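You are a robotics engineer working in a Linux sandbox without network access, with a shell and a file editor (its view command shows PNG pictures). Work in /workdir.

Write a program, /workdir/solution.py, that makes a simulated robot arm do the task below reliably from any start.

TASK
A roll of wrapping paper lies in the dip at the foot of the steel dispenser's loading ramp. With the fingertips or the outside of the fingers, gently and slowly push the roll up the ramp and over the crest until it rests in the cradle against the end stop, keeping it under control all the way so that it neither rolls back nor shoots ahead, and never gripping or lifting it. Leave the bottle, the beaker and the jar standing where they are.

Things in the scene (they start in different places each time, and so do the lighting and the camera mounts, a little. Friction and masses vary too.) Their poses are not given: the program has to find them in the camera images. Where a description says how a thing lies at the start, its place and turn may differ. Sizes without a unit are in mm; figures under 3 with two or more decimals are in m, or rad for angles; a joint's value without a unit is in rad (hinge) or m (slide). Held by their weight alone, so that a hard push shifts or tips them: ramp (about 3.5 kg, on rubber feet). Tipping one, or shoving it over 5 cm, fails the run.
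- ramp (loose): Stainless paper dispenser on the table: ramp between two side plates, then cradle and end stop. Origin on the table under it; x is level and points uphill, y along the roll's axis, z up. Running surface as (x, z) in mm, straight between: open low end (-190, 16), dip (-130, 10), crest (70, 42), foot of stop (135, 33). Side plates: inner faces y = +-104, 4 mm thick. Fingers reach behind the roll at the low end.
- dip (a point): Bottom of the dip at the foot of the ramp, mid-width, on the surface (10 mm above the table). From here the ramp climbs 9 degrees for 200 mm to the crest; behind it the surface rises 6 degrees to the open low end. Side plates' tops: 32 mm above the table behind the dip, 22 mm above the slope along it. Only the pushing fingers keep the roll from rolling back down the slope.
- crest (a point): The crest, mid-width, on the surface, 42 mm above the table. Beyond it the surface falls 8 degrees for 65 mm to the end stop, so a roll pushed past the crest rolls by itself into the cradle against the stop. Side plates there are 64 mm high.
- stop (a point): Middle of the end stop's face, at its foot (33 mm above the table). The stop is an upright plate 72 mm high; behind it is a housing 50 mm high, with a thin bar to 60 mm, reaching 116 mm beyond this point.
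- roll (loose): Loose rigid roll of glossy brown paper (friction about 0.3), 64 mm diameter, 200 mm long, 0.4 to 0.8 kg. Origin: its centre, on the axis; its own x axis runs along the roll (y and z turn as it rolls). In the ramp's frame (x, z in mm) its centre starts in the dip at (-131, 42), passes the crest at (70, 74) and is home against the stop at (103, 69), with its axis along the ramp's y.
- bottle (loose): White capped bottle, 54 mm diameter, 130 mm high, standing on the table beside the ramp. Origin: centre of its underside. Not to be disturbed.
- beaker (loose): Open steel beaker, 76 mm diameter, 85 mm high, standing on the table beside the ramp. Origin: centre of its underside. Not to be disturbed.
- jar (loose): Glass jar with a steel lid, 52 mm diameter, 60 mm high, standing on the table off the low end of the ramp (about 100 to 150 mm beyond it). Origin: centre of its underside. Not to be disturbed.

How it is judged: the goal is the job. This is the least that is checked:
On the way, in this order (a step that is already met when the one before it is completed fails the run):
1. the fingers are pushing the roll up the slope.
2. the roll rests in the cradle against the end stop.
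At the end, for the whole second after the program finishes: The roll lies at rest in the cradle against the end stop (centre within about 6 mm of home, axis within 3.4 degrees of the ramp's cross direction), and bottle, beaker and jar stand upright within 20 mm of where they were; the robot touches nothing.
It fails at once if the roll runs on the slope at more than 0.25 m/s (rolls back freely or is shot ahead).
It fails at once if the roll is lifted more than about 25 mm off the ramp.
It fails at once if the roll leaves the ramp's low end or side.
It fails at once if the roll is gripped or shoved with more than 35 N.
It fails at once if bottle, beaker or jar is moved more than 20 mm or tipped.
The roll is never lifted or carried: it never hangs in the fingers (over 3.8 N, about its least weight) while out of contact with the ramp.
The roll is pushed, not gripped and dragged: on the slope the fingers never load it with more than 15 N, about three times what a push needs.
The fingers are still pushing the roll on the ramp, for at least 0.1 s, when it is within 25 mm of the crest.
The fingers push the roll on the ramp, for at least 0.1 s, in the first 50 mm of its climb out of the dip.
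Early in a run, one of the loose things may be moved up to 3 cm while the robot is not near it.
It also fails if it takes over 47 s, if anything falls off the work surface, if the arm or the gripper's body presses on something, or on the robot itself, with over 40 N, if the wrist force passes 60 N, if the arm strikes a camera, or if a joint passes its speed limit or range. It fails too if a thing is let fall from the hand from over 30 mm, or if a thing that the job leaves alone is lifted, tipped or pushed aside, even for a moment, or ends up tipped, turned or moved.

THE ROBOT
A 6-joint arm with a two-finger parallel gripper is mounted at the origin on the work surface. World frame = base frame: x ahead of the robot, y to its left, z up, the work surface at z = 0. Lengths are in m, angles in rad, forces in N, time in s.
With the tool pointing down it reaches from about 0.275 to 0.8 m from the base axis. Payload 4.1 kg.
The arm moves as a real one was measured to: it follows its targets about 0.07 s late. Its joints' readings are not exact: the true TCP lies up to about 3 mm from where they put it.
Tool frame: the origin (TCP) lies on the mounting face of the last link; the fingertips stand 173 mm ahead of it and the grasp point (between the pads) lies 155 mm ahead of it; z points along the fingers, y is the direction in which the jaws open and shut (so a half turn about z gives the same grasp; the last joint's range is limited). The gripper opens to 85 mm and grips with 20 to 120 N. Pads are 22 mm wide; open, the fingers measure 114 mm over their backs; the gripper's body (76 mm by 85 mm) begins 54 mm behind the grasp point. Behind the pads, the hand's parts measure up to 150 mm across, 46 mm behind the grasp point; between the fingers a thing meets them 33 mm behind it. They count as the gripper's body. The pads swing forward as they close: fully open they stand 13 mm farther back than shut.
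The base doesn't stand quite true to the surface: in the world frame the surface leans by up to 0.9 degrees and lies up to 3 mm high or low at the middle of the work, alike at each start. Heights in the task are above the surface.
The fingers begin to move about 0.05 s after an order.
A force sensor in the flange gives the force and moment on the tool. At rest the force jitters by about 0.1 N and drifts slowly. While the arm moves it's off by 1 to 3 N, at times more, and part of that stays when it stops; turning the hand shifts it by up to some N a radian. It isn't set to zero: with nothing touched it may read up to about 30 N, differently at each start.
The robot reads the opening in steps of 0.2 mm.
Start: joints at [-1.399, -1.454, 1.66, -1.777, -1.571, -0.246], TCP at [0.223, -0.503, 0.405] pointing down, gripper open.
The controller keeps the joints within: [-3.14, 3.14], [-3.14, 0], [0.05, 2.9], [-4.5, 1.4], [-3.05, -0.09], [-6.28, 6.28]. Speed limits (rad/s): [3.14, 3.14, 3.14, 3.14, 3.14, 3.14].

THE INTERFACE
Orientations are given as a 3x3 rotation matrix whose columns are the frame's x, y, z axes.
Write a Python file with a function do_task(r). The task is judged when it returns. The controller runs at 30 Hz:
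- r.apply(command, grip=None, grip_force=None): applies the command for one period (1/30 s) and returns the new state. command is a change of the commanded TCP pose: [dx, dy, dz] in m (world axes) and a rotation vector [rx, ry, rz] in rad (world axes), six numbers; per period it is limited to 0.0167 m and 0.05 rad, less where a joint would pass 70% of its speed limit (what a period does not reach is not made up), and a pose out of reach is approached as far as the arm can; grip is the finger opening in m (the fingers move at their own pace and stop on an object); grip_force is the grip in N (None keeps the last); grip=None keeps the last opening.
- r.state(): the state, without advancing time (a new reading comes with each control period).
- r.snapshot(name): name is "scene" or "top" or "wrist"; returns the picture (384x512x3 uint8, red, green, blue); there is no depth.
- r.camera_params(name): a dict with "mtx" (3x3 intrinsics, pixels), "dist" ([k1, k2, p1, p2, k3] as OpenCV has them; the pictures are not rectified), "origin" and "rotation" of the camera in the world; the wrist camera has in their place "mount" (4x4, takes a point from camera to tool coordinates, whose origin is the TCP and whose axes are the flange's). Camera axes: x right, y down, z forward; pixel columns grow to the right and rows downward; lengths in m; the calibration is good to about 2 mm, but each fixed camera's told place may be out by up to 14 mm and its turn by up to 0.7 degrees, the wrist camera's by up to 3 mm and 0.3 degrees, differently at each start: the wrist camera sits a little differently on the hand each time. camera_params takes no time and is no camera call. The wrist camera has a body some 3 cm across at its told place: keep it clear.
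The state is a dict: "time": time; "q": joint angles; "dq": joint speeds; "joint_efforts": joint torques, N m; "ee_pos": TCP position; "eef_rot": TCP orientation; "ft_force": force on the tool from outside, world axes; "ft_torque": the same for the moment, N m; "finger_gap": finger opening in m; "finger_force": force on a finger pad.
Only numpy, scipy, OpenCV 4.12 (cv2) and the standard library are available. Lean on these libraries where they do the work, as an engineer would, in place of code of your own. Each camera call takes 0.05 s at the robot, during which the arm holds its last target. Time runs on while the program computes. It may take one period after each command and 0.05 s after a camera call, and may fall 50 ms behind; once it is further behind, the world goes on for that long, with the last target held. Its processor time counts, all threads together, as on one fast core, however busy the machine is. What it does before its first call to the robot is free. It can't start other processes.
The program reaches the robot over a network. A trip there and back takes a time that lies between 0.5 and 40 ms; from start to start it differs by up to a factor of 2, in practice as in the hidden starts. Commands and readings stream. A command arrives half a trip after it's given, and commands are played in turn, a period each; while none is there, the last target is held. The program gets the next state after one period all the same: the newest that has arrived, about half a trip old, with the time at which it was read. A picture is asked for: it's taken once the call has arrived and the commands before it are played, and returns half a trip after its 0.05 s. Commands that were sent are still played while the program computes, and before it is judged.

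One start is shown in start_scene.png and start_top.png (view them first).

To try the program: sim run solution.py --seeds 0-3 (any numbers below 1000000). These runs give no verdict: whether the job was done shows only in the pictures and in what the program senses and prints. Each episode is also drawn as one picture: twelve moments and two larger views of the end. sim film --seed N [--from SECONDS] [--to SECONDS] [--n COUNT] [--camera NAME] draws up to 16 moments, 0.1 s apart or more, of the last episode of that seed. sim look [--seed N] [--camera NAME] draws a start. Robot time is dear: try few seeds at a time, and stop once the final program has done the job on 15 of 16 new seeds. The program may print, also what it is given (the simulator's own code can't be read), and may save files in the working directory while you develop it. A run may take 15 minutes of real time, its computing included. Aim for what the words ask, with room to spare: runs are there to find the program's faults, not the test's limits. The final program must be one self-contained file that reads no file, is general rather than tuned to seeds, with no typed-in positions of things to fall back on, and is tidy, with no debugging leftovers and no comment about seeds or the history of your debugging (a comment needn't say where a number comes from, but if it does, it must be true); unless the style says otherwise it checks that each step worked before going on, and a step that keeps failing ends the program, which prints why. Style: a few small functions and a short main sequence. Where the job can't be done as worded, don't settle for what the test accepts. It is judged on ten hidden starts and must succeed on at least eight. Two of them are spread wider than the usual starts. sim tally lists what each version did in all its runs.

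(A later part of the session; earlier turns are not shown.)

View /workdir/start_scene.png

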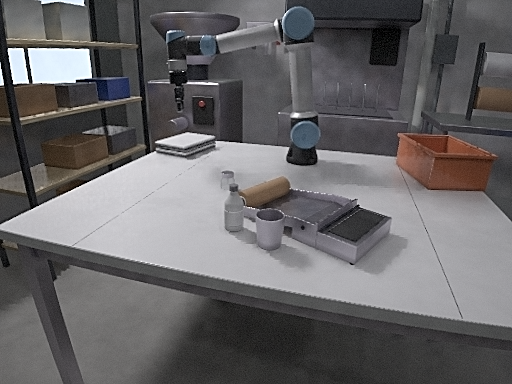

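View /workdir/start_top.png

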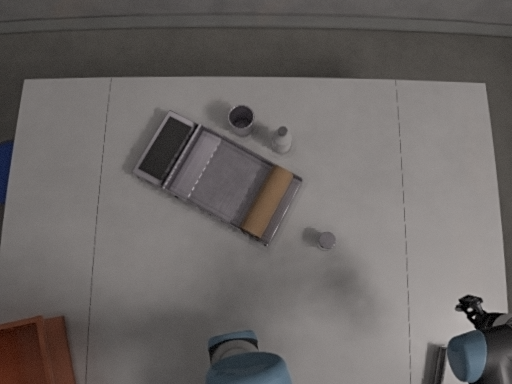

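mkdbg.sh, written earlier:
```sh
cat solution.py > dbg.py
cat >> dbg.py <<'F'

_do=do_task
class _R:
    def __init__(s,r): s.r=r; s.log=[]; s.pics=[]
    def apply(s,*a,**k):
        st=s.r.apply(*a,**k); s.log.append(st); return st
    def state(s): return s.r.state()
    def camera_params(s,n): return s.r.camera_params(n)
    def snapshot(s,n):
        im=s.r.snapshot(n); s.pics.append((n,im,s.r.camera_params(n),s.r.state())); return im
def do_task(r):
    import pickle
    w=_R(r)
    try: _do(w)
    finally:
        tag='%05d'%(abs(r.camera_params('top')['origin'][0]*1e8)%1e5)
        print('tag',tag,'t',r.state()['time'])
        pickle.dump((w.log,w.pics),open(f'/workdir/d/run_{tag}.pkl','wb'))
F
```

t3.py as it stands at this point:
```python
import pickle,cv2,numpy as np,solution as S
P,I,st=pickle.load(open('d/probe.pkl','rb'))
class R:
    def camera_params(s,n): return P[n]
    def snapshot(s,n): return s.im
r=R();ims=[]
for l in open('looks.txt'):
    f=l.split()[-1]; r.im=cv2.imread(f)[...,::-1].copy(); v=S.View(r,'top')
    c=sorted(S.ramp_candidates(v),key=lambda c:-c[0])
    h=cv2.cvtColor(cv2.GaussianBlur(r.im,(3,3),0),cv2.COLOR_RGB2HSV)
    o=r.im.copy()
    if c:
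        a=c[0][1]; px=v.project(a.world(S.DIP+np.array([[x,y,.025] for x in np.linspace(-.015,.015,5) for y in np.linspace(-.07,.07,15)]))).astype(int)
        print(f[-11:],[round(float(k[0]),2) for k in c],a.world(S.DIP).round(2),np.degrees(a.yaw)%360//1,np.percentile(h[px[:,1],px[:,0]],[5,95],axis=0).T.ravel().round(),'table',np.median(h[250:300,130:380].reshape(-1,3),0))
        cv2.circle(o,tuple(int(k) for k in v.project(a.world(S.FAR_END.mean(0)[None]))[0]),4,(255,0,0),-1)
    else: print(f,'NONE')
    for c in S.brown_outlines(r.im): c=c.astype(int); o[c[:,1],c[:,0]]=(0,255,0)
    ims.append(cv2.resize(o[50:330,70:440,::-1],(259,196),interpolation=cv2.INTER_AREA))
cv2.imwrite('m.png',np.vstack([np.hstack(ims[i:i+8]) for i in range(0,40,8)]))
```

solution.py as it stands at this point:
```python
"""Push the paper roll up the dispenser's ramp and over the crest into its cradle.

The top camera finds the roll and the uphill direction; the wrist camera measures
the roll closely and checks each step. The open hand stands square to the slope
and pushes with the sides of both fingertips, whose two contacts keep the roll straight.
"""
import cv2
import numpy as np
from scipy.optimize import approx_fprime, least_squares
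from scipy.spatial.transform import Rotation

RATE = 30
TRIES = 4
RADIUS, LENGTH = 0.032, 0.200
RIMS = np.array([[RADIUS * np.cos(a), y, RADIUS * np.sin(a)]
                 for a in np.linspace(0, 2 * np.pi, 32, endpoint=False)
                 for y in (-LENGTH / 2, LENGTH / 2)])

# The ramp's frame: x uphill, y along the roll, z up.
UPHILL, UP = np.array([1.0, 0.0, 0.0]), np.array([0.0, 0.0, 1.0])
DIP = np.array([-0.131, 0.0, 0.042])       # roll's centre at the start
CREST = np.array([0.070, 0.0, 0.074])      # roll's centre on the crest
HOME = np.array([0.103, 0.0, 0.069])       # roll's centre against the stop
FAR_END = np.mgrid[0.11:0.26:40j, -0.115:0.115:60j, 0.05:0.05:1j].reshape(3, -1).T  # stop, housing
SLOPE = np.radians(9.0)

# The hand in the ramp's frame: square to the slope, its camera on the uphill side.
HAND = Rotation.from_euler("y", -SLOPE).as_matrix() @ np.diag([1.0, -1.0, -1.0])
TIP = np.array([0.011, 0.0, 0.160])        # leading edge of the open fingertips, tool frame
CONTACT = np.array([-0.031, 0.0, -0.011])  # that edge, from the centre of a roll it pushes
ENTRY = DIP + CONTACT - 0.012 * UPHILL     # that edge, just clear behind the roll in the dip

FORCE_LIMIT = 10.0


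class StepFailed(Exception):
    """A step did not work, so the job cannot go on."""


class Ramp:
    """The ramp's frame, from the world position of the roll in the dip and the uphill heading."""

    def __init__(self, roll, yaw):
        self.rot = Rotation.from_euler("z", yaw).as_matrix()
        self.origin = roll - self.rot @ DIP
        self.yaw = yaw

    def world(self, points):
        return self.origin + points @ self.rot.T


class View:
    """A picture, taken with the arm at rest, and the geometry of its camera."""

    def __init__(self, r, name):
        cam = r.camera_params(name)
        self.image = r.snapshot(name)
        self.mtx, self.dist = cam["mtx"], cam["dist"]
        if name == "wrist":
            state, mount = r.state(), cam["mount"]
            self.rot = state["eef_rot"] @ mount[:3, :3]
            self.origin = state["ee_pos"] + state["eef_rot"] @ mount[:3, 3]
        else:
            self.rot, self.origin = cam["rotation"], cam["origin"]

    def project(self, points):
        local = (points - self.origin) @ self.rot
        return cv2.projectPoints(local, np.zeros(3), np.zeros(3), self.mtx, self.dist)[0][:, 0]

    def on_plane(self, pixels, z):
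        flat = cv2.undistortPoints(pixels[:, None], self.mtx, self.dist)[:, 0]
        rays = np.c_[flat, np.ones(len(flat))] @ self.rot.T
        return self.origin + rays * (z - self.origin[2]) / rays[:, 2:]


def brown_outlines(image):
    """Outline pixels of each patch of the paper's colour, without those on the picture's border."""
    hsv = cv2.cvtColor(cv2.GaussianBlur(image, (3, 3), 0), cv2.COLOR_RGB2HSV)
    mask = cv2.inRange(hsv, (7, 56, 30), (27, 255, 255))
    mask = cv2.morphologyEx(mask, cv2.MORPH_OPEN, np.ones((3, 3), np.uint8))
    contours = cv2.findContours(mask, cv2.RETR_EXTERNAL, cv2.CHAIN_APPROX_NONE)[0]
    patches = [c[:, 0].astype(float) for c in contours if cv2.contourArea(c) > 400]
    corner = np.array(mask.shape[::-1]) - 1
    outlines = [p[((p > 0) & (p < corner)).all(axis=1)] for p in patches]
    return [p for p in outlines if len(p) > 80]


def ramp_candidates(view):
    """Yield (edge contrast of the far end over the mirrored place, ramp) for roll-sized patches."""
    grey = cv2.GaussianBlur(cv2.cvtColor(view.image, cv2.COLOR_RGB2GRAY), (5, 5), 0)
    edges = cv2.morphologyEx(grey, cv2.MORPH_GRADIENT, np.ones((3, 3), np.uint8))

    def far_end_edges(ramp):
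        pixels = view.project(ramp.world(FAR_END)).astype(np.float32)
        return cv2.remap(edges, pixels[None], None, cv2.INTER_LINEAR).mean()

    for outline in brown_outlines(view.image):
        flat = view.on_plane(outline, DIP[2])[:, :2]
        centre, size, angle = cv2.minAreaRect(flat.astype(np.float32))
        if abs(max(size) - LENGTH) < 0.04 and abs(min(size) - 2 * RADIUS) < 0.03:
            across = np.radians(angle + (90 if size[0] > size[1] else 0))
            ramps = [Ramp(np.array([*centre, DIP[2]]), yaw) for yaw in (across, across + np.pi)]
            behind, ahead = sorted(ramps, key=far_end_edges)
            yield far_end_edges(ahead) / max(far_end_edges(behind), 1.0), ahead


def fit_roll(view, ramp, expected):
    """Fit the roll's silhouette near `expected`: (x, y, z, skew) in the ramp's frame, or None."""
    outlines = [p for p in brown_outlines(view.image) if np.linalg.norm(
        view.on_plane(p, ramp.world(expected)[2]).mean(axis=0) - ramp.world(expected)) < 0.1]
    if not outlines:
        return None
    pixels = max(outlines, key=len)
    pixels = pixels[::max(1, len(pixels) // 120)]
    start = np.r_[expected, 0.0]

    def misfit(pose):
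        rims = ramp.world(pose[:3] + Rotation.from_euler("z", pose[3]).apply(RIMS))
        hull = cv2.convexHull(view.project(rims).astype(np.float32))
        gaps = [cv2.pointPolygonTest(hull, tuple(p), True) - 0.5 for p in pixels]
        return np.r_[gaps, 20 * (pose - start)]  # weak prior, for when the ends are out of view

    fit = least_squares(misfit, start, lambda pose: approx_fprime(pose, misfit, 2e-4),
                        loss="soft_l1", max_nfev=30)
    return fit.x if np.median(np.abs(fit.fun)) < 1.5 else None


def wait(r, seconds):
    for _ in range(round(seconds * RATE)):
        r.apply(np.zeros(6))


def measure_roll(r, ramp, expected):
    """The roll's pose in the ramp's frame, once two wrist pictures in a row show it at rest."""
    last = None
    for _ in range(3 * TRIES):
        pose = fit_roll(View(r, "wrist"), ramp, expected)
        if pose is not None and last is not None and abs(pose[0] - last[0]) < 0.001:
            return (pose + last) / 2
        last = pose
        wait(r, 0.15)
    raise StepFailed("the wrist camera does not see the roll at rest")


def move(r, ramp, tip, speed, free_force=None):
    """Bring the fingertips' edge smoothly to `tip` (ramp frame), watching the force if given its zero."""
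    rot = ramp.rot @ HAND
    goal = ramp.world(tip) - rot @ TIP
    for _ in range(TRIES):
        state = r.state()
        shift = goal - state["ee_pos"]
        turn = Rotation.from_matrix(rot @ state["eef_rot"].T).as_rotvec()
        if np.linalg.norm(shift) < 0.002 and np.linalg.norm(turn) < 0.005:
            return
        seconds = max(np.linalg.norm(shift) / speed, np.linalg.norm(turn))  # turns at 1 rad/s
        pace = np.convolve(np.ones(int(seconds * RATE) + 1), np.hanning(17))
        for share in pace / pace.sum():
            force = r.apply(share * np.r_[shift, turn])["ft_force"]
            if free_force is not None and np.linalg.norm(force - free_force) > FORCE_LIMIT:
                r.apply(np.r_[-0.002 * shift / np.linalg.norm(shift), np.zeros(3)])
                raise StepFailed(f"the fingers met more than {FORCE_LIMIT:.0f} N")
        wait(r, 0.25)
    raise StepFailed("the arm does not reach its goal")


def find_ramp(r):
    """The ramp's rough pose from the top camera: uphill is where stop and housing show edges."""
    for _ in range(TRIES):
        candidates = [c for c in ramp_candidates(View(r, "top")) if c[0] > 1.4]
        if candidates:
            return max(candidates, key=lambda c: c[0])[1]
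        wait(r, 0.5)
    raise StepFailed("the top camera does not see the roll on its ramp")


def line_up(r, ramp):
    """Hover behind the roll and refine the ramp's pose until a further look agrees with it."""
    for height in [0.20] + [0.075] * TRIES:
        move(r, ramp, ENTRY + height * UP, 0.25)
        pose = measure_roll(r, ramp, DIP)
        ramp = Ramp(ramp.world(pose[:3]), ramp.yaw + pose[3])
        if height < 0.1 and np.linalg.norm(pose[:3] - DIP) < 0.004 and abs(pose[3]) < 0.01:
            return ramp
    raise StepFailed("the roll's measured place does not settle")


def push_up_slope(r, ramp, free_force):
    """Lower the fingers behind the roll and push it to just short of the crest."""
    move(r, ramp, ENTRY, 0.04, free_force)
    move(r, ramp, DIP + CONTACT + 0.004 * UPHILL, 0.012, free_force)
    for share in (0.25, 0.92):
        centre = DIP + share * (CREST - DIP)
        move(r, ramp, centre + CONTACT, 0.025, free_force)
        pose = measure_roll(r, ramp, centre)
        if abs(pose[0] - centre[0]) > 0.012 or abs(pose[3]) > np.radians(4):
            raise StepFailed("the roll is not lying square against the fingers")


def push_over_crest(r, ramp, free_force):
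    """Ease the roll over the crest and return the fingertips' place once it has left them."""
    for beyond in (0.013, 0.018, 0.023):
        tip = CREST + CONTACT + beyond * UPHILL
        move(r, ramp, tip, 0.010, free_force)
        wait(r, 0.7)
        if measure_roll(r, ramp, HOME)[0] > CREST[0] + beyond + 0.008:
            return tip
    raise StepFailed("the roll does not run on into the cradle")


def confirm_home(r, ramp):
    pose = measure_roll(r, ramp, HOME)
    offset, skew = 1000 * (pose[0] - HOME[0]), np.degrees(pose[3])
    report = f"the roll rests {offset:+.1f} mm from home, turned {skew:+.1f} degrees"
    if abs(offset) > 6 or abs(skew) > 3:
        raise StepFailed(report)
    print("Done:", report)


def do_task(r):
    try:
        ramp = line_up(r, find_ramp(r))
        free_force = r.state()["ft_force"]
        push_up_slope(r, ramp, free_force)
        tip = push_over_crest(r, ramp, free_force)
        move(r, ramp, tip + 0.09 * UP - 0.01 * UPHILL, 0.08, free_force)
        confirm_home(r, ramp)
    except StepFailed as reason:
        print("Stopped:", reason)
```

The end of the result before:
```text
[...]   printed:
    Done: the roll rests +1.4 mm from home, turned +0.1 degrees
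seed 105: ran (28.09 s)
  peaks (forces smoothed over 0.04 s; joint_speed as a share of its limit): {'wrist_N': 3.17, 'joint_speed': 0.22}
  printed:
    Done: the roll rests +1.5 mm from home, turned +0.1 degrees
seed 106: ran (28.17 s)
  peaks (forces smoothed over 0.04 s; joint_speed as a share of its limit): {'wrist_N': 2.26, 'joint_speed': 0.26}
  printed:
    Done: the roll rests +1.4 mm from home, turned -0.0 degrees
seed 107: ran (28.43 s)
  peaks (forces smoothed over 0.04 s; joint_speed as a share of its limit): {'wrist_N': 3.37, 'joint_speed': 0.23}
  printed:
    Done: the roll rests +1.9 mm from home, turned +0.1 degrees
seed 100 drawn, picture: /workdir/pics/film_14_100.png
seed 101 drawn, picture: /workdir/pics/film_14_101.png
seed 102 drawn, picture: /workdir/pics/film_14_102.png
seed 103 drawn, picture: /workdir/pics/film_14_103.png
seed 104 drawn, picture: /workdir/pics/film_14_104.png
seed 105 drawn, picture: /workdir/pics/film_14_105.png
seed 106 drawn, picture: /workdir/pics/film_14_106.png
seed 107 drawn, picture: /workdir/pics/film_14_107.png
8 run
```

```bash
cd /workdir; sh mkdbg.sh; sim run dbg.py --seeds 100,102
```

View /workdir/pics/film_14_102.png

```text
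seed 100: ran (23.04 s)
  peaks (forces smoothed over 0.04 s; joint_speed as a share of its limit): {'wrist_N': 3.42, 'joint_speed': 0.23}
  printed:
    Stopped: the wrist camera does not see the roll at rest
    tag 81759 t 21.7083
seed 102: ran (16.8 s)
  peaks (forces smoothed over 0.04 s; joint_speed as a share of its limit): {'wrist_N': 2.25, 'joint_speed': 0.25}
  printed:
    Stopped: the wrist camera does not see the roll at rest
    tag 57168 t 15.4667
seed 100 drawn, picture: /workdir/pics/film_16_100.png
seed 102 drawn, picture: /workdir/pics/film_16_102.png
2 run
```

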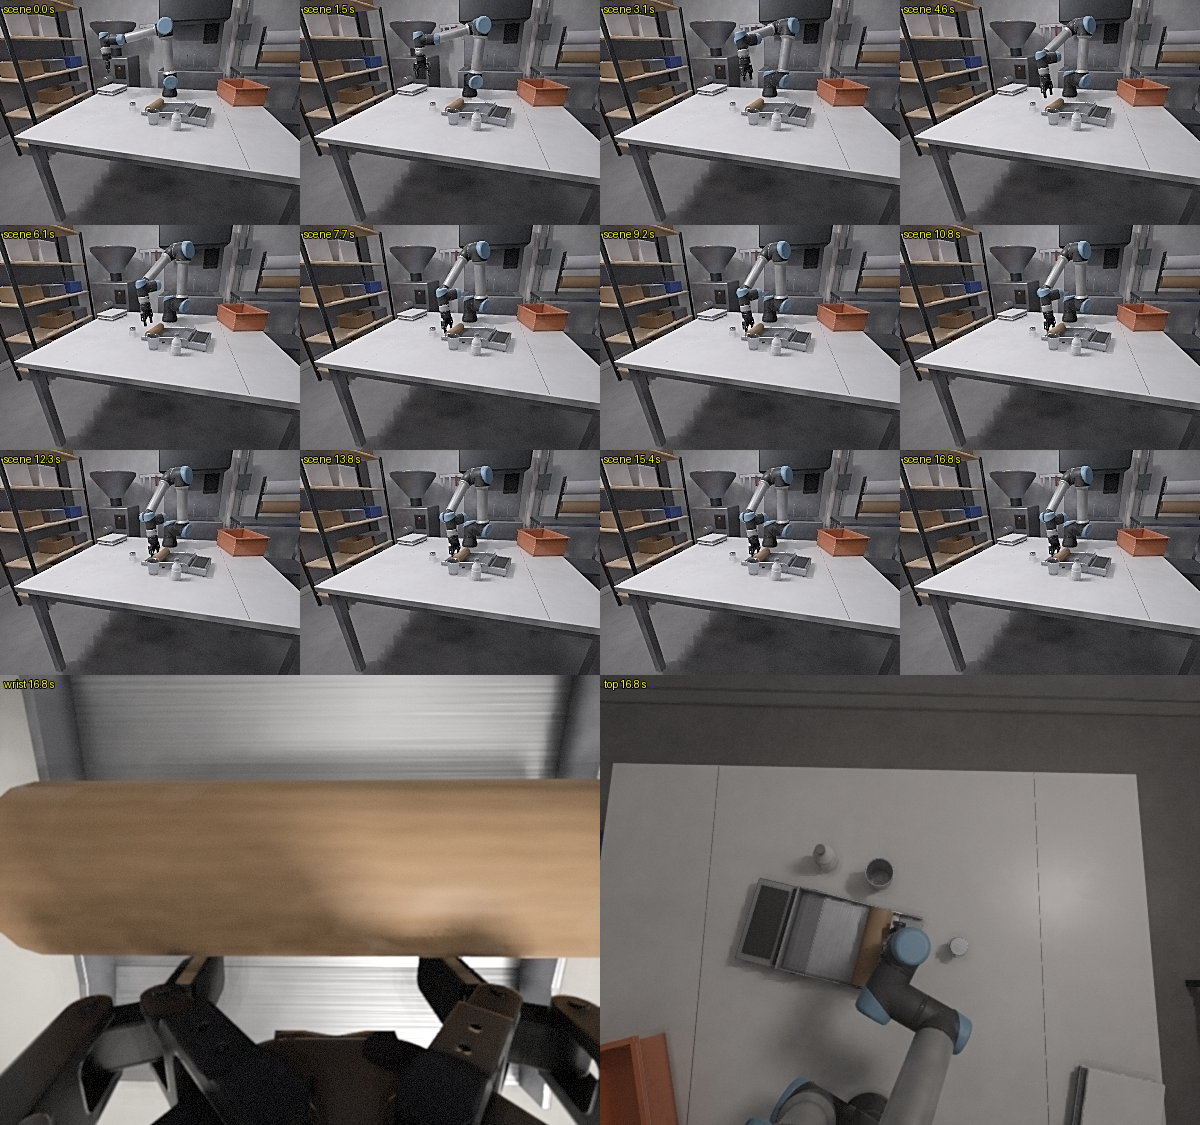

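```bash
cd /workdir; python3 - <<'E'
import pickle,cv2,numpy as np,solution as S
rows=[]
for tag in ('81759','57168'):
    log,pics=pickle.load(open(f'd/run_{tag}.pkl','rb')); ims=[]
    for i in (3,5,-1):
        o=pics[i][1].copy()
        for c in S.brown_outlines(o): c=c.astype(int); o[c[:,1],c[:,0]]=(0,255,0)
        ims.append(o[...,::-1])
    rows.append(np.hstack(ims))
cv2.imwrite('m.png',np.vstack(rows))
E
```

View /workdir/m.png

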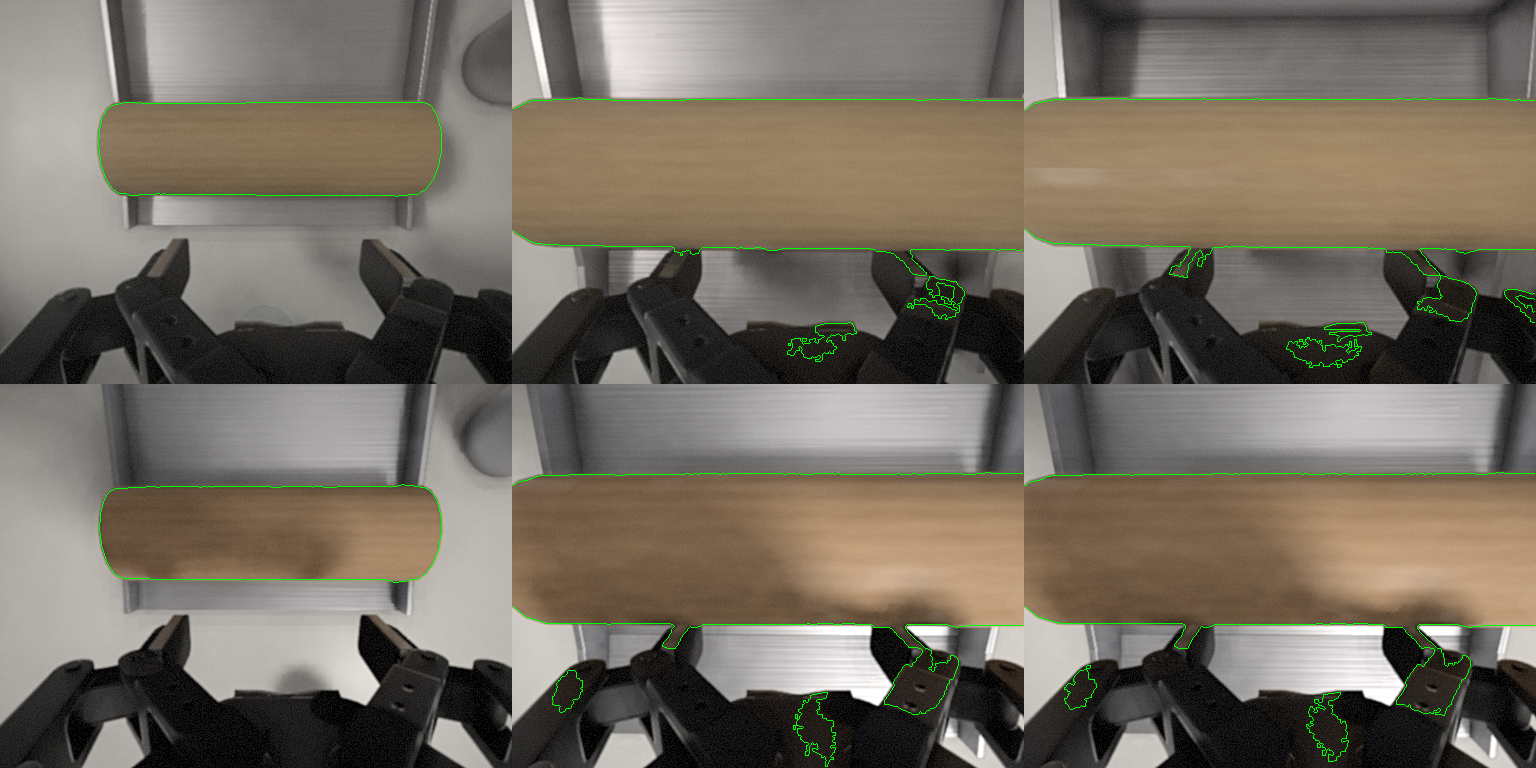

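```bash
cd /workdir; python3 - <<'E'
s=open('solution.py').read()
s=s.replace('''def brown_outlines(image):
    """Outline pixels of each patch of the paper's colour, without those on the picture's border."""
''','''def brown_outlines(image, min_width):
    """Outlines of the paper-coloured patches, less narrow offshoots and the picture's border."""
''')
s=s.replace('''cv2.MORPH_OPEN, np.ones((3, 3), np.uint8))
''','''cv2.MORPH_OPEN, np.ones((3, min_width), np.uint8))
    mask = cv2.morphologyEx(mask, cv2.MORPH_CLOSE, np.ones((15, 1), np.uint8))  # bridge glare
''')
s=s.replace("for outline in brown_outlines(view.image):","for outline in brown_outlines(view.image, 3):")
a=s.index('    outlines = [p for p in brown_outlines(view.image) if'); b=s.index('    if not outlines:')
s=s[:a]+'''    centre = ramp.world(expected)
    # The roll lies across the wrist picture; its reflections on the fingers are narrow.
    outlines = [p for p in brown_outlines(view.image, 71)
                if np.linalg.norm(view.on_plane(p, centre[2]).mean(axis=0) - centre) < 0.1]
'''+s[b:]
a=s.index('    fit = least_squares'); b=s.index('def wait')
s=s[:a]+'''    pose = start
    for loss in ("soft_l1", "cauchy"):
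        fit = least_squares(misfit, pose, lambda p: approx_fprime(p, misfit, 2e-4),
                            loss=loss, max_nfev=20)
        pose = fit.x
    return pose if np.median(np.abs(fit.fun)) < 2.0 else None


'''+s[b:]
open('solution.py','w').write(s)
E
cat > t4.py <<'E'
import pickle,glob,time,cv2,numpy as np,solution as S
np.set_printoptions(precision=1,suppress=True,linewidth=170)
class R:
    def __init__(s,p): s.p=p
    def camera_params(s,n): return s.p[2]
    def snapshot(s,n): return s.p[1]
    def state(s): return s.p[3]
ls=S.least_squares; last={}
def spy(*a,**k):
    f=ls(*a,**k); last['m']=np.median(abs(f.fun)); last['in']=np.mean(abs(f.fun)<2); return f
S.least_squares=spy
ims=[]
for f in sorted(glob.glob('d/run_*.pkl')):
    log,pics=pickle.load(open(f,'rb')); top=S.find_ramp(R(pics[0]))
    p=S.fit_roll(S.View(R(pics[3]),'wrist'),top,S.DIP); ramp=S.Ramp(top.world(p[:3]),top.yaw+p[3]); print(f); out={}
    for pc in pics[1:]:
        st=pc[3]; tip=(st['ee_pos']+st['eef_rot']@S.TIP-ramp.origin)@ramp.rot; e=tip-S.CONTACT
        e=S.DIP if e[0]<-.12 else S.HOME if e[0]>.065 else e
        t=time.time(); p=S.fit_roll(S.View(R(pc),'wrist'),ramp,e); t=time.time()-t
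        out.setdefault(tuple(np.round(tip[[0,2]],2)),[]).append(np.r_[(p-np.r_[e,0])*[1e3,1e3,1e3,57.3],last['m'],last['in'],t*100] if p is not None else np.full(7,np.nan))
    for k,v in out.items(): print('  ',np.array(k)*1e3,len(v),np.mean(v,0),'spread x %.2f'%np.ptp(np.array(v)[:,0]))
    o=pics[-1 if len(pics)>14 else -5][1].copy()
    for c in S.brown_outlines(o,71): c=c.astype(int); o[c[:,1],c[:,0]]=(0,255,0)
    ims.append(o[...,::-1])
    for d in ([.04,0,0,.08],[-.04,0,0,-.08],[0,.045,0,.15],[.035,-.035,0.0,-.15]):
        rr=S.Ramp(ramp.world(S.DIP+d[:3]),ramp.yaw+d[3]); p=S.fit_roll(S.View(R(pics[1]),'wrist'),rr,S.DIP)
        assert np.linalg.norm(rr.world(p[:3])-ramp.world(S.DIP))<.004
while len(ims)%3: ims.append(ims[0]*0)
cv2.imwrite('m.png',np.vstack([np.hstack(ims[i:i+3]) for i in range(0,len(ims),3)]))
E
python3 t4.py; sed -i 's/brown_outlines(r.im)/brown_outlines(r.im,3)/' t3.py; cp m.png m2.png; python3 t3.py | cut -c1-42 | sort -t'[' -k2 -n | head -4
```

View /workdir/m2.png

```text
d/run_12257.pkl
   [-180.  230.] 2 [ 0.  -0.2  0.2 -0.2  0.3  1.   2.6] spread x 0.02
   [-170.  100.] 2 [ 0.   0.  -0.   0.   0.2  1.   2.3] spread x 0.00
   [-110.   40.] 2 [ 1.4 -1.2  0.6 -0.5  0.3  1.   3.5] spread x 0.03
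   [20. 60.] 2 [ 1.3 -0.4 -0.9 -0.2  0.6  1.   3.7] spread x 0.03
   [50. 60.] 2 [ 1.1 -1.4 -1.2  0.2  0.5  1.   3.2] spread x 0.01
   [ 40. 150.] 2 [ 1.5 -0.7 -1.3  0.2  0.3  1.   2.8] spread x 0.01
d/run_13171.pkl
   [-170.  230.] 2 [ 0.7 -0.2 -0.2 -0.1  0.3  1.   4.1] spread x 0.00
   [-170.  100.] 2 [-0.   0.   0.1 -0.   0.2  1.   2.4] spread x 0.05
   [-110.   40.] 2 [-3.2 -1.   0.  -0.3  0.4  1.   3.9] spread x 0.07
   [20. 60.] 2 [-3.1 -1.  -0.5 -0.3  0.7  1.   3.6] spread x 0.01
   [50. 60.] 2 [ 0.8 -0.8 -0.6  0.1  0.6  1.   2.8] spread x 0.01
   [ 40. 150.] 2 [ 1.5 -0.5 -0.6  0.1  0.3  1.   2.1] spread x 0.01
d/run_14881.pkl
   [-180.  230.] 2 [ 0.  -0.3 -0.2  0.1  0.3  1.   2.5] spread x 0.01
   [-170.  100.] 2 [ 0.  -0.   0.   0.   0.5  1.   2. ] spread x 0.01
   [-110.   40.] 2 [-1.2 -1.1  0.2 -0.1  0.5  1.   3.6] spread x 0.01
   [20. 60.] 2 [-0.8 -0.5 -1.  -0.1  0.3  1.   3.3] spread x 0.00
   [50. 60.] 2 [ 1.9 -0.4 -1.8 -0.   0.3  1.   3.1] spread x 0.00
   [ 40. 150.] 2 [ 2.  -0.7 -1.8 -0.1  0.4  1.   3.5] spread x 0.00
d/run_38724.pkl
   [-150.  240.] 1 [ 0.3 -0.7 -0.5 -0.3  0.3  1.   2.3] spread x 0.00
   [-170.  170.] 1 [-0.2 -0.3 -0.  -0.   0.1  1.   2.8] spread x 0.00
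   [-170.  100.] 1 [-0.  -0.   0.   0.   0.3  1.   2.3] spread x 0.00
   [-170.   30.] 1 [ 0.3  0.4 -0.5  0.   0.2  1.   2.7] spread x 0.00
   [-120.   40.] 1 [-2.  -0.6 -0.5 -0.   0.1  1.   3.5] spread x 0.00
   [20. 60.] 1 [-1.9 -0.5 -2.3 -0.1  0.5  1.   2.8] spread x 0.00
   [50. 60.] 1 [ 1.2 -1.3 -2.6  0.2  0.5  1.   3.4] spread x 0.00
   [ 40. 150.] 1 [ 1.5 -1.3 -2.8  0.2  0.3  1.   3.3] spread x 0.00
d/run_57168.pkl
   [-160.  230.] 2 [ 0.8  0.1 -0.2  0.3  0.1  1.   3.5] spread x 0.01
   [-170.  110.] 2 [-0.  -0.   0.1  0.   0.4  1.   2.1] spread x 0.01
   [-110.   40.] 12 [ 0.7 -0.6 -0.5  0.   0.2  1.   2.9] spread x 0.02
d/run_81759.pkl
   [-190.  230.] 2 [ 0.4 -0.2 -0.8  0.1  0.2  1.   2.8] spread x 0.01
   [-170.  110.] 2 [ 0.  -0.  -0.   0.   0.3  0.9  2.4] spread x 0.02
   [-110.   40.] 2 [-2.8 -0.3 -0.8 -0.4  0.4  1.   3.9] spread x 0.01
   [20. 60.] 12 [-2.7  0.3 -1.4 -0.3  0.5  1.   3.5] spread x 0.04
d/run_98729.pkl
   [-180.  230.] 2 [ 0.3 -0.9 -0.1 -0.3  0.3  1.   2.5] spread x 0.01
   [-170.  100.] 2 [-0.  -0.   0.   0.   0.5  1.   2.5] spread x 0.01
   [-110.   40.] 2 [-1.6  0.  -0.5 -0.3  0.6  0.9  3.3] spread x 0.00
   [20. 60.] 2 [-1.   0.4 -2.7 -0.4  0.5  1.   2.8] spread x 0.00
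   [50. 60.] 2 [ 1.6 -1.3 -1.8  0.1  0.5  0.9  2.9] spread x 0.02
   [ 40. 150.] 2 [ 1.5 -1.4 -2.1 -0.1  0.3  1.   2.8] spread x 0.02
look_41.png [3.77] [ 0.48 -0.29  0.04] 73.
look_10.png [3.84] [ 0.48 -0.09  0.04] 90.
look_24.png [4.52] [ 0.57 -0.12  0.04] 91.
look_48.png [4.91] [ 0.44 -0.1   0.04] 71.
```

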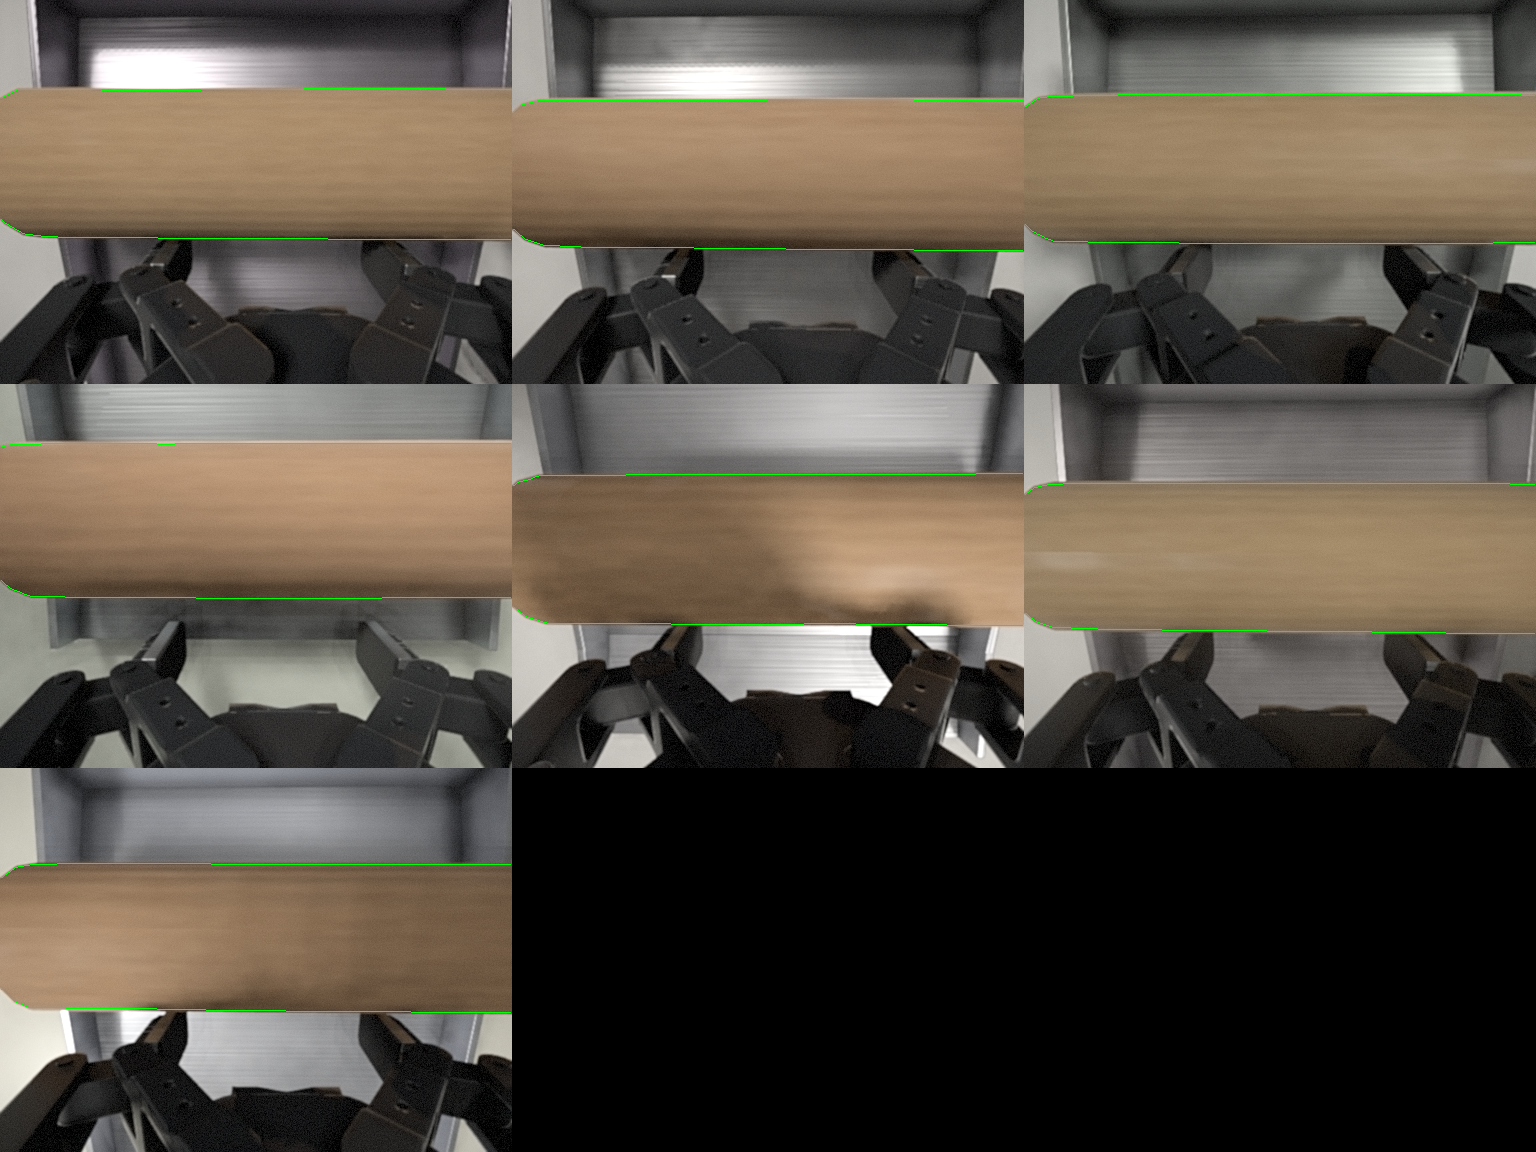

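```bash
cd /workdir; sim run solution.py --seeds 200-207 | grep -v drawn | sed 's/(forces.*limit)//'
```

```text
seed 200: ran (27.83 s)
  peaks : {'wrist_N': 2.63, 'joint_speed': 0.23}
  printed:
    Done: the roll rests +1.4 mm from home, turned +0.1 degrees
seed 201: ran (28.22 s)
  peaks : {'wrist_N': 1.86, 'joint_speed': 0.24}
  printed:
    Done: the roll rests +1.9 mm from home, turned -0.1 degrees
seed 202: ran (28.37 s)
  peaks : {'wrist_N': 3.24, 'joint_speed': 0.25}
  printed:
    Done: the roll rests +1.3 mm from home, turned +0.1 degrees
seed 203: ran (27.84 s)
  peaks : {'wrist_N': 2.41, 'joint_speed': 0.23}
  printed:
    Done: the roll rests +1.6 mm from home, turned -0.1 degrees
seed 204: ran (27.92 s)
  peaks : {'wrist_N': 3.05, 'joint_speed': 0.21}
  printed:
    Done: the roll rests +1.4 mm from home, turned +0.1 degrees
seed 205: ran (27.91 s)
  peaks : {'wrist_N': 2.53, 'joint_speed': 0.23}
  printed:
    Done: the roll rests +1.7 mm from home, turned -0.1 degrees
seed 206: ran (29.18 s)
  peaks : {'wrist_N': 2.7, 'joint_speed': 0.24}
  printed:
    Done: the roll rests +2.1 mm from home, turned -0.1 degrees
seed 207: ran (28.14 s)
  peaks : {'wrist_N': 1.99, 'joint_speed': 0.23}
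  printed:
    Done: the roll rests +1.5 mm from home, turned -0.0 degrees
8 run
```

```bash
cd /workdir; sim run solution.py --seeds 208-215 | grep -v drawn | sed 's/(forces.*limit)//'; python3 - <<'E'
import cv2,glob,numpy as np
ims=[]
for s in range(200,216):
    im=cv2.imread(glob.glob(f'pics/film_*_{s}.png')[0])
    a=cv2.resize(im[675:],(600,225),interpolation=cv2.INTER_AREA)
    b=np.hstack([cv2.resize(im[y+75:y+165,x+85:x+245],(300,169)) for x,y in ((0,0),(900,450))])
    t=np.vstack([b,a]); cv2.putText(t,str(s),(5,20),0,.7,(0,255,255),2); ims.append(t)
for k in (0,1): cv2.imwrite(f'e{k}.png',np.vstack([np.hstack(ims[8*k+i:8*k+i+2]) for i in range(0,8,2)]))
E
sim tally
```

View /workdir/e0.png

View /workdir/e1.png

```text
seed 208: ran (28.06 s)
  peaks : {'wrist_N': 3.57, 'joint_speed': 0.24}
  printed:
    Done: the roll rests +1.5 mm from home, turned +0.2 degrees
seed 209: ran (27.54 s)
  peaks : {'wrist_N': 2.58, 'joint_speed': 0.21}
  printed:
    Done: the roll rests +1.0 mm from home, turned +0.2 degrees
seed 210: ran (29.53 s)
  peaks : {'wrist_N': 2.43, 'joint_speed': 0.24}
  printed:
    Done: the roll rests +1.3 mm from home, turned +0.0 degrees
seed 211: ran (28.13 s)
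  peaks : {'wrist_N': 2.27, 'joint_speed': 0.24}
  printed:
    Done: the roll rests +1.6 mm from home, turned +0.2 degrees
seed 212: ran (28.34 s)
  peaks : {'wrist_N': 2.36, 'joint_speed': 0.25}
  printed:
    Done: the roll rests +1.3 mm from home, turned +0.2 degrees
seed 213: ran (28.05 s)
  peaks : {'wrist_N': 3.13, 'joint_speed': 0.21}
  printed:
    Done: the roll rests +1.9 mm from home, turned -0.1 degrees
seed 214: ran (28.46 s)
  peaks : {'wrist_N': 3.5, 'joint_speed': 0.42}
  printed:
    Done: the roll rests +1.4 mm from home, turned +0.1 degrees
seed 215: ran (28.55 s)
  peaks : {'wrist_N': 1.96, 'joint_speed': 0.26}
  printed:
    Done: the roll rests +0.9 mm from home, turned +0.1 degrees
8 run
version 1, probe.py: 1 runs, on seeds 1; peak wrist force 0 N, highest fall 0 mm, largest shift of a thing to be left alone 0 mm
version 2, dbg.py: 1 runs, on seeds 1; peak wrist force 2 N, highest fall 0 mm, largest shift of a thing to be left alone 0 mm
version 3, dbg.py: 4 runs, on seeds 2,5,7-8; peak wrist force 3 N, highest fall 0 mm, largest shift of a thing to be left alone 0 mm
version 4, solution.py: 8 runs, on seeds 100-107; peak wrist force 3 N, highest fall 0 mm, largest shift of a thing to be left alone 0 mm
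version 5, dbg.py: 2 runs, on seeds 100,102; peak wrist force 3 N, highest fall 0 mm, largest shift of a thing to be left alone 0 mm
version 6, solution.py as it stands: 16 runs, on seeds 200-215; peak wrist force 4 N, highest fall 0 mm, largest shift of a thing to be left alone 0 mm
```

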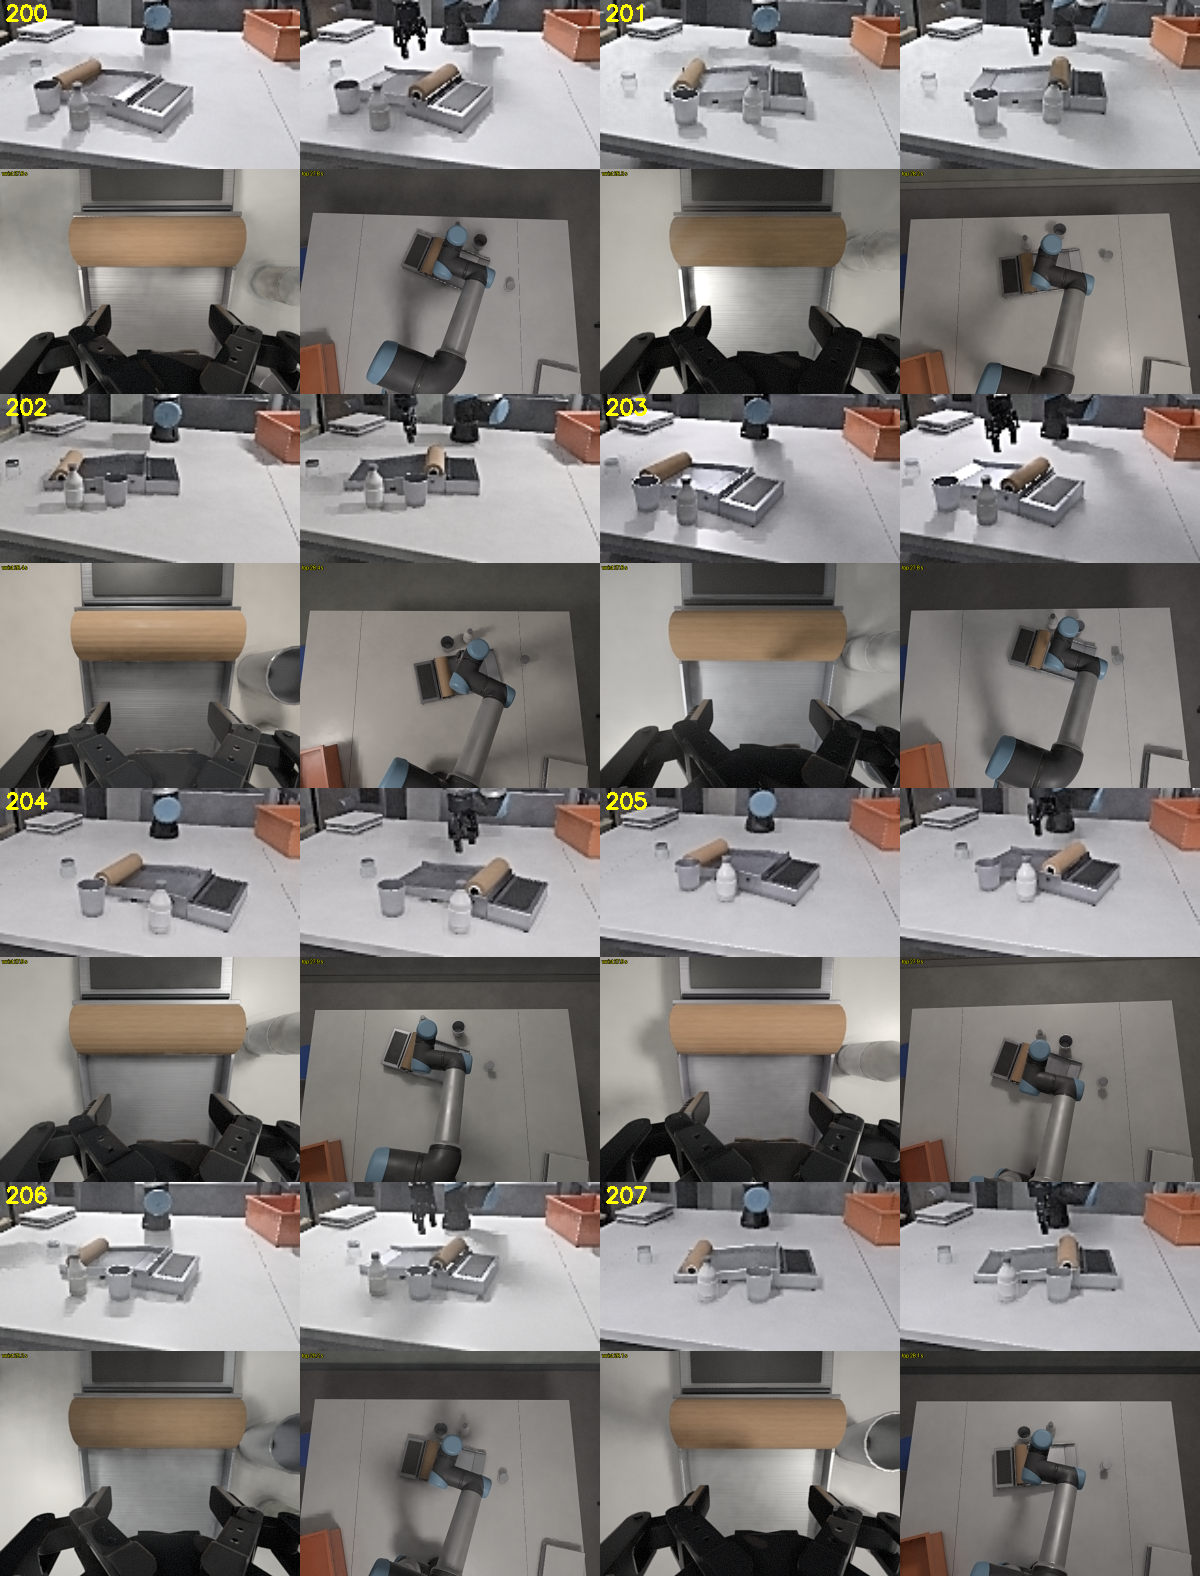

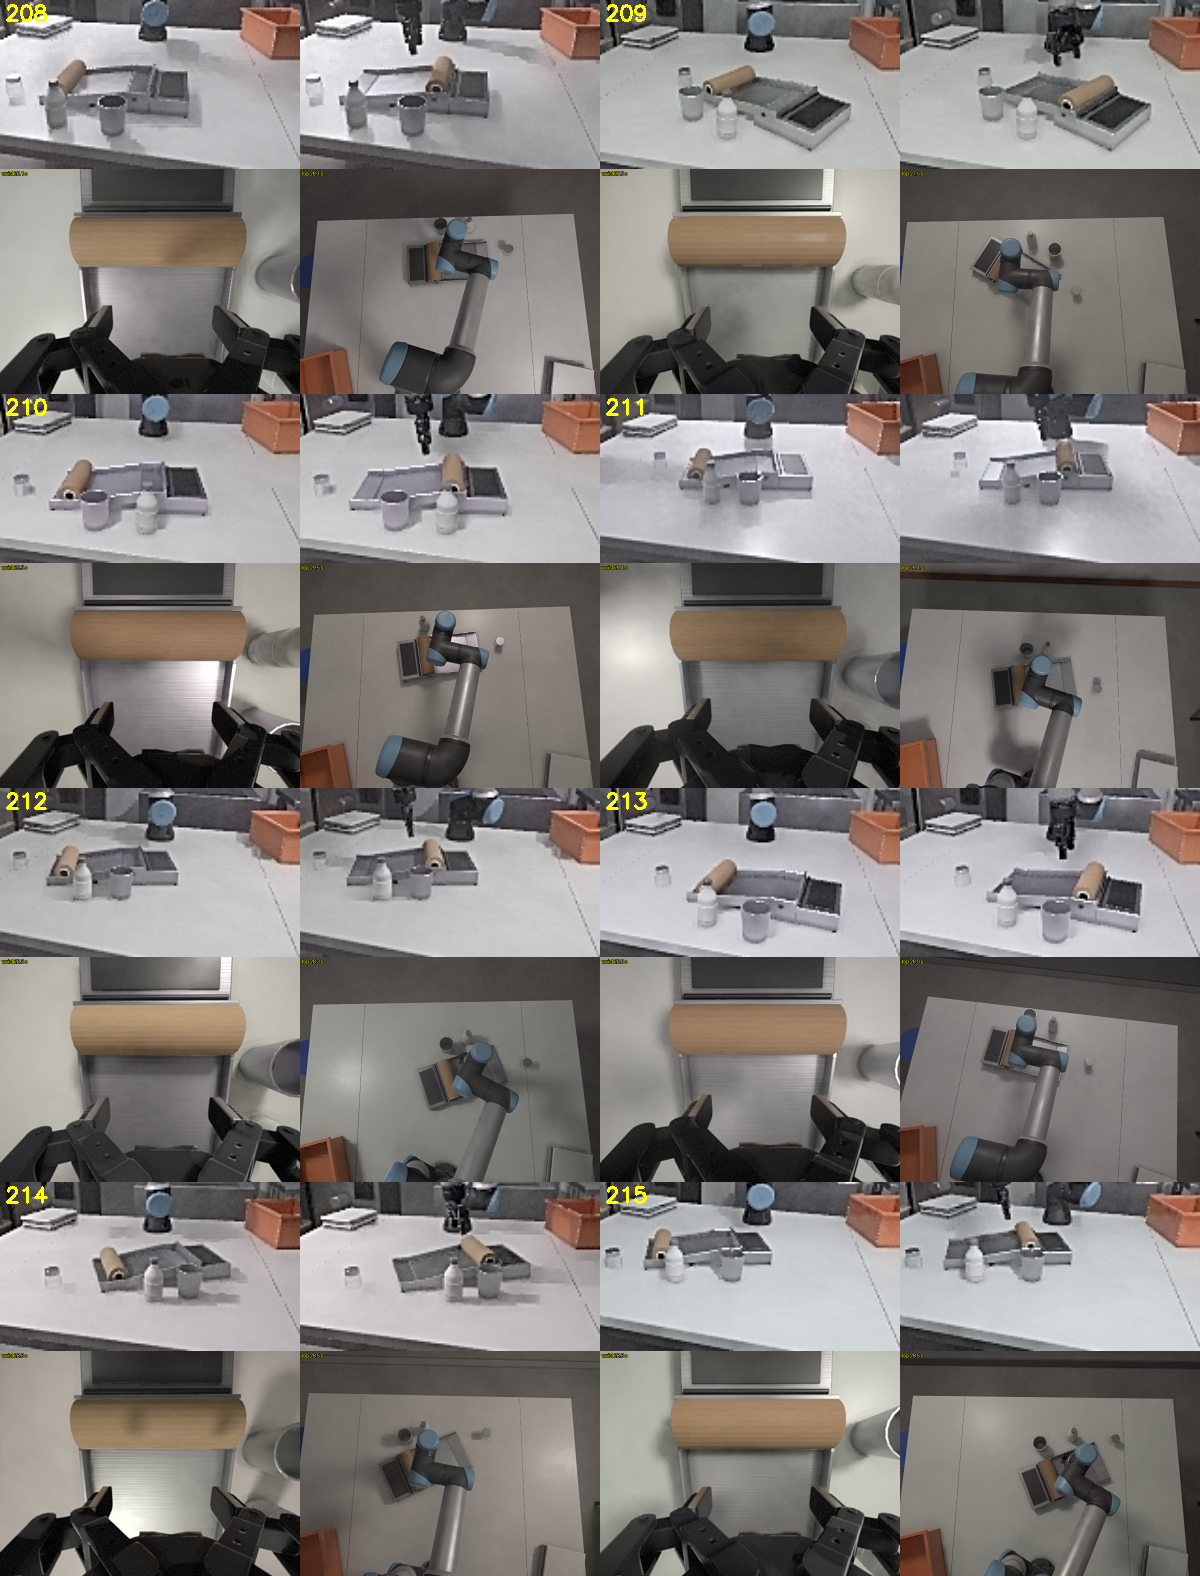

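```bash
cd /workdir; rm -rf d __pycache__ t?.py ana.py show.py dbg.py probe.py mkdbg.sh looks.txt m.png m2.png e?.png; ls; sed -n 1,140p solution.py
```

```text
pics
solution.py
start_scene.png
start_top.png
"""Push the paper roll up the dispenser's ramp and over the crest into its cradle.

The top camera finds the roll and the uphill direction; the wrist camera measures
the roll closely and checks each step. The open hand stands square to the slope
and pushes with the sides of both fingertips, whose two contacts keep the roll straight.
"""
import cv2
import numpy as np
from scipy.optimize import approx_fprime, least_squares
from scipy.spatial.transform import Rotation

RATE = 30
TRIES = 4
RADIUS, LENGTH = 0.032, 0.200
RIMS = np.array([[RADIUS * np.cos(a), y, RADIUS * np.sin(a)]
                 for a in np.linspace(0, 2 * np.pi, 32, endpoint=False)
                 for y in (-LENGTH / 2, LENGTH / 2)])

# The ramp's frame: x uphill, y along the roll, z up.
UPHILL, UP = np.array([1.0, 0.0, 0.0]), np.array([0.0, 0.0, 1.0])
DIP = np.array([-0.131, 0.0, 0.042])       # roll's centre at the start
CREST = np.array([0.070, 0.0, 0.074])      # roll's centre on the crest
HOME = np.array([0.103, 0.0, 0.069])       # roll's centre against the stop
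FAR_END = np.mgrid[0.11:0.26:40j, -0.115:0.115:60j, 0.05:0.05:1j].reshape(3, -1).T  # stop, housing
SLOPE = np.radians(9.0)

# The hand in the ramp's frame: square to the slope, its camera on the uphill side.
HAND = Rotation.from_euler("y", -SLOPE).as_matrix() @ np.diag([1.0, -1.0, -1.0])
TIP = np.array([0.011, 0.0, 0.160])        # leading edge of the open fingertips, tool frame
CONTACT = np.array([-0.031, 0.0, -0.011])  # that edge, from the centre of a roll it pushes
ENTRY = DIP + CONTACT - 0.012 * UPHILL     # that edge, just clear behind the roll in the dip

FORCE_LIMIT = 10.0


class StepFailed(Exception):
    """A step did not work, so the job cannot go on."""


class Ramp:
    """The ramp's frame, from the world position of the roll in the dip and the uphill heading."""

    def __init__(self, roll, yaw):
        self.rot = Rotation.from_euler("z", yaw).as_matrix()
        self.origin = roll - self.rot @ DIP
        self.yaw = yaw

    def world(self, points):
        return self.origin + points @ self.rot.T


class View:
    """A picture, taken with the arm at rest, and the geometry of its camera."""

    def __init__(self, r, name):
        cam = r.camera_params(name)
        self.image = r.snapshot(name)
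        self.mtx, self.dist = cam["mtx"], cam["dist"]
        if name == "wrist":
            state, mount = r.state(), cam["mount"]
            self.rot = state["eef_rot"] @ mount[:3, :3]
            self.origin = state["ee_pos"] + state["eef_rot"] @ mount[:3, 3]
        else:
            self.rot, self.origin = cam["rotation"], cam["origin"]

    def project(self, points):
        local = (points - self.origin) @ self.rot
        return cv2.projectPoints(local, np.zeros(3), np.zeros(3), self.mtx, self.dist)[0][:, 0]

    def on_plane(self, pixels, z):
        flat = cv2.undistortPoints(pixels[:, None], self.mtx, self.dist)[:, 0]
        rays = np.c_[flat, np.ones(len(flat))] @ self.rot.T
        return self.origin + rays * (z - self.origin[2]) / rays[:, 2:]


def brown_outlines(image, min_width):
    """Outlines of the paper-coloured patches, less narrow offshoots and the picture's border."""
    hsv = cv2.cvtColor(cv2.GaussianBlur(image, (3, 3), 0), cv2.COLOR_RGB2HSV)
    mask = cv2.inRange(hsv, (7, 56, 30), (27, 255, 255))
    mask = cv2.morphologyEx(mask, cv2.MORPH_OPEN, np.ones((3, min_width), np.uint8))
    mask = cv2.morphologyEx(mask, cv2.MORPH_CLOSE, np.ones((15, 1), np.uint8))  # bridge glare
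    contours = cv2.findContours(mask, cv2.RETR_EXTERNAL, cv2.CHAIN_APPROX_NONE)[0]
    patches = [c[:, 0].astype(float) for c in contours if cv2.contourArea(c) > 400]
    corner = np.array(mask.shape[::-1]) - 1
    outlines = [p[((p > 0) & (p < corner)).all(axis=1)] for p in patches]
    return [p for p in outlines if len(p) > 80]


def ramp_candidates(view):
    """Yield (edge contrast of the far end over the mirrored place, ramp) for roll-sized patches."""
    grey = cv2.GaussianBlur(cv2.cvtColor(view.image, cv2.COLOR_RGB2GRAY), (5, 5), 0)
    edges = cv2.morphologyEx(grey, cv2.MORPH_GRADIENT, np.ones((3, 3), np.uint8))

    def far_end_edges(ramp):
        pixels = view.project(ramp.world(FAR_END)).astype(np.float32)
        return cv2.remap(edges, pixels[None], None, cv2.INTER_LINEAR).mean()

    for outline in brown_outlines(view.image, 3):
        flat = view.on_plane(outline, DIP[2])[:, :2]
        centre, size, angle = cv2.minAreaRect(flat.astype(np.float32))
        if abs(max(size) - LENGTH) < 0.04 and abs(min(size) - 2 * RADIUS) < 0.03:
            across = np.radians(angle + (90 if size[0] > size[1] else 0))
            ramps = [Ramp(np.array([*centre, DIP[2]]), yaw) for yaw in (across, across + np.pi)]
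            behind, ahead = sorted(ramps, key=far_end_edges)
            yield far_end_edges(ahead) / max(far_end_edges(behind), 1.0), ahead


def fit_roll(view, ramp, expected):
    """Fit the roll's silhouette near `expected`: (x, y, z, skew) in the ramp's frame, or None."""
    centre = ramp.world(expected)
    # The roll lies across the wrist picture; its reflections on the fingers are narrow.
    outlines = [p for p in brown_outlines(view.image, 71)
                if np.linalg.norm(view.on_plane(p, centre[2]).mean(axis=0) - centre) < 0.1]
    if not outlines:
        return None
    pixels = max(outlines, key=len)
    pixels = pixels[::max(1, len(pixels) // 120)]
    start = np.r_[expected, 0.0]

    def misfit(pose):
        rims = ramp.world(pose[:3] + Rotation.from_euler("z", pose[3]).apply(RIMS))
        hull = cv2.convexHull(view.project(rims).astype(np.float32))
        gaps = [cv2.pointPolygonTest(hull, tuple(p), True) - 0.5 for p in pixels]
        return np.r_[gaps, 20 * (pose - start)]  # weak prior, for when the ends are out of view

    pose = start
    for loss in ("soft_l1", "cauchy"):
        fit = least_squares(misfit, pose, lambda p: approx_fprime(p, misfit, 2e-4),
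                            loss=loss, max_nfev=20)
        pose = fit.x
    return pose if np.median(np.abs(fit.fun)) < 2.0 else None


def wait(r, seconds):
    for _ in range(round(seconds * RATE)):
        r.apply(np.zeros(6))


def measure_roll(r, ramp, expected):
    """The roll's pose in the ramp's frame, once two wrist pictures in a row show it at rest."""
```

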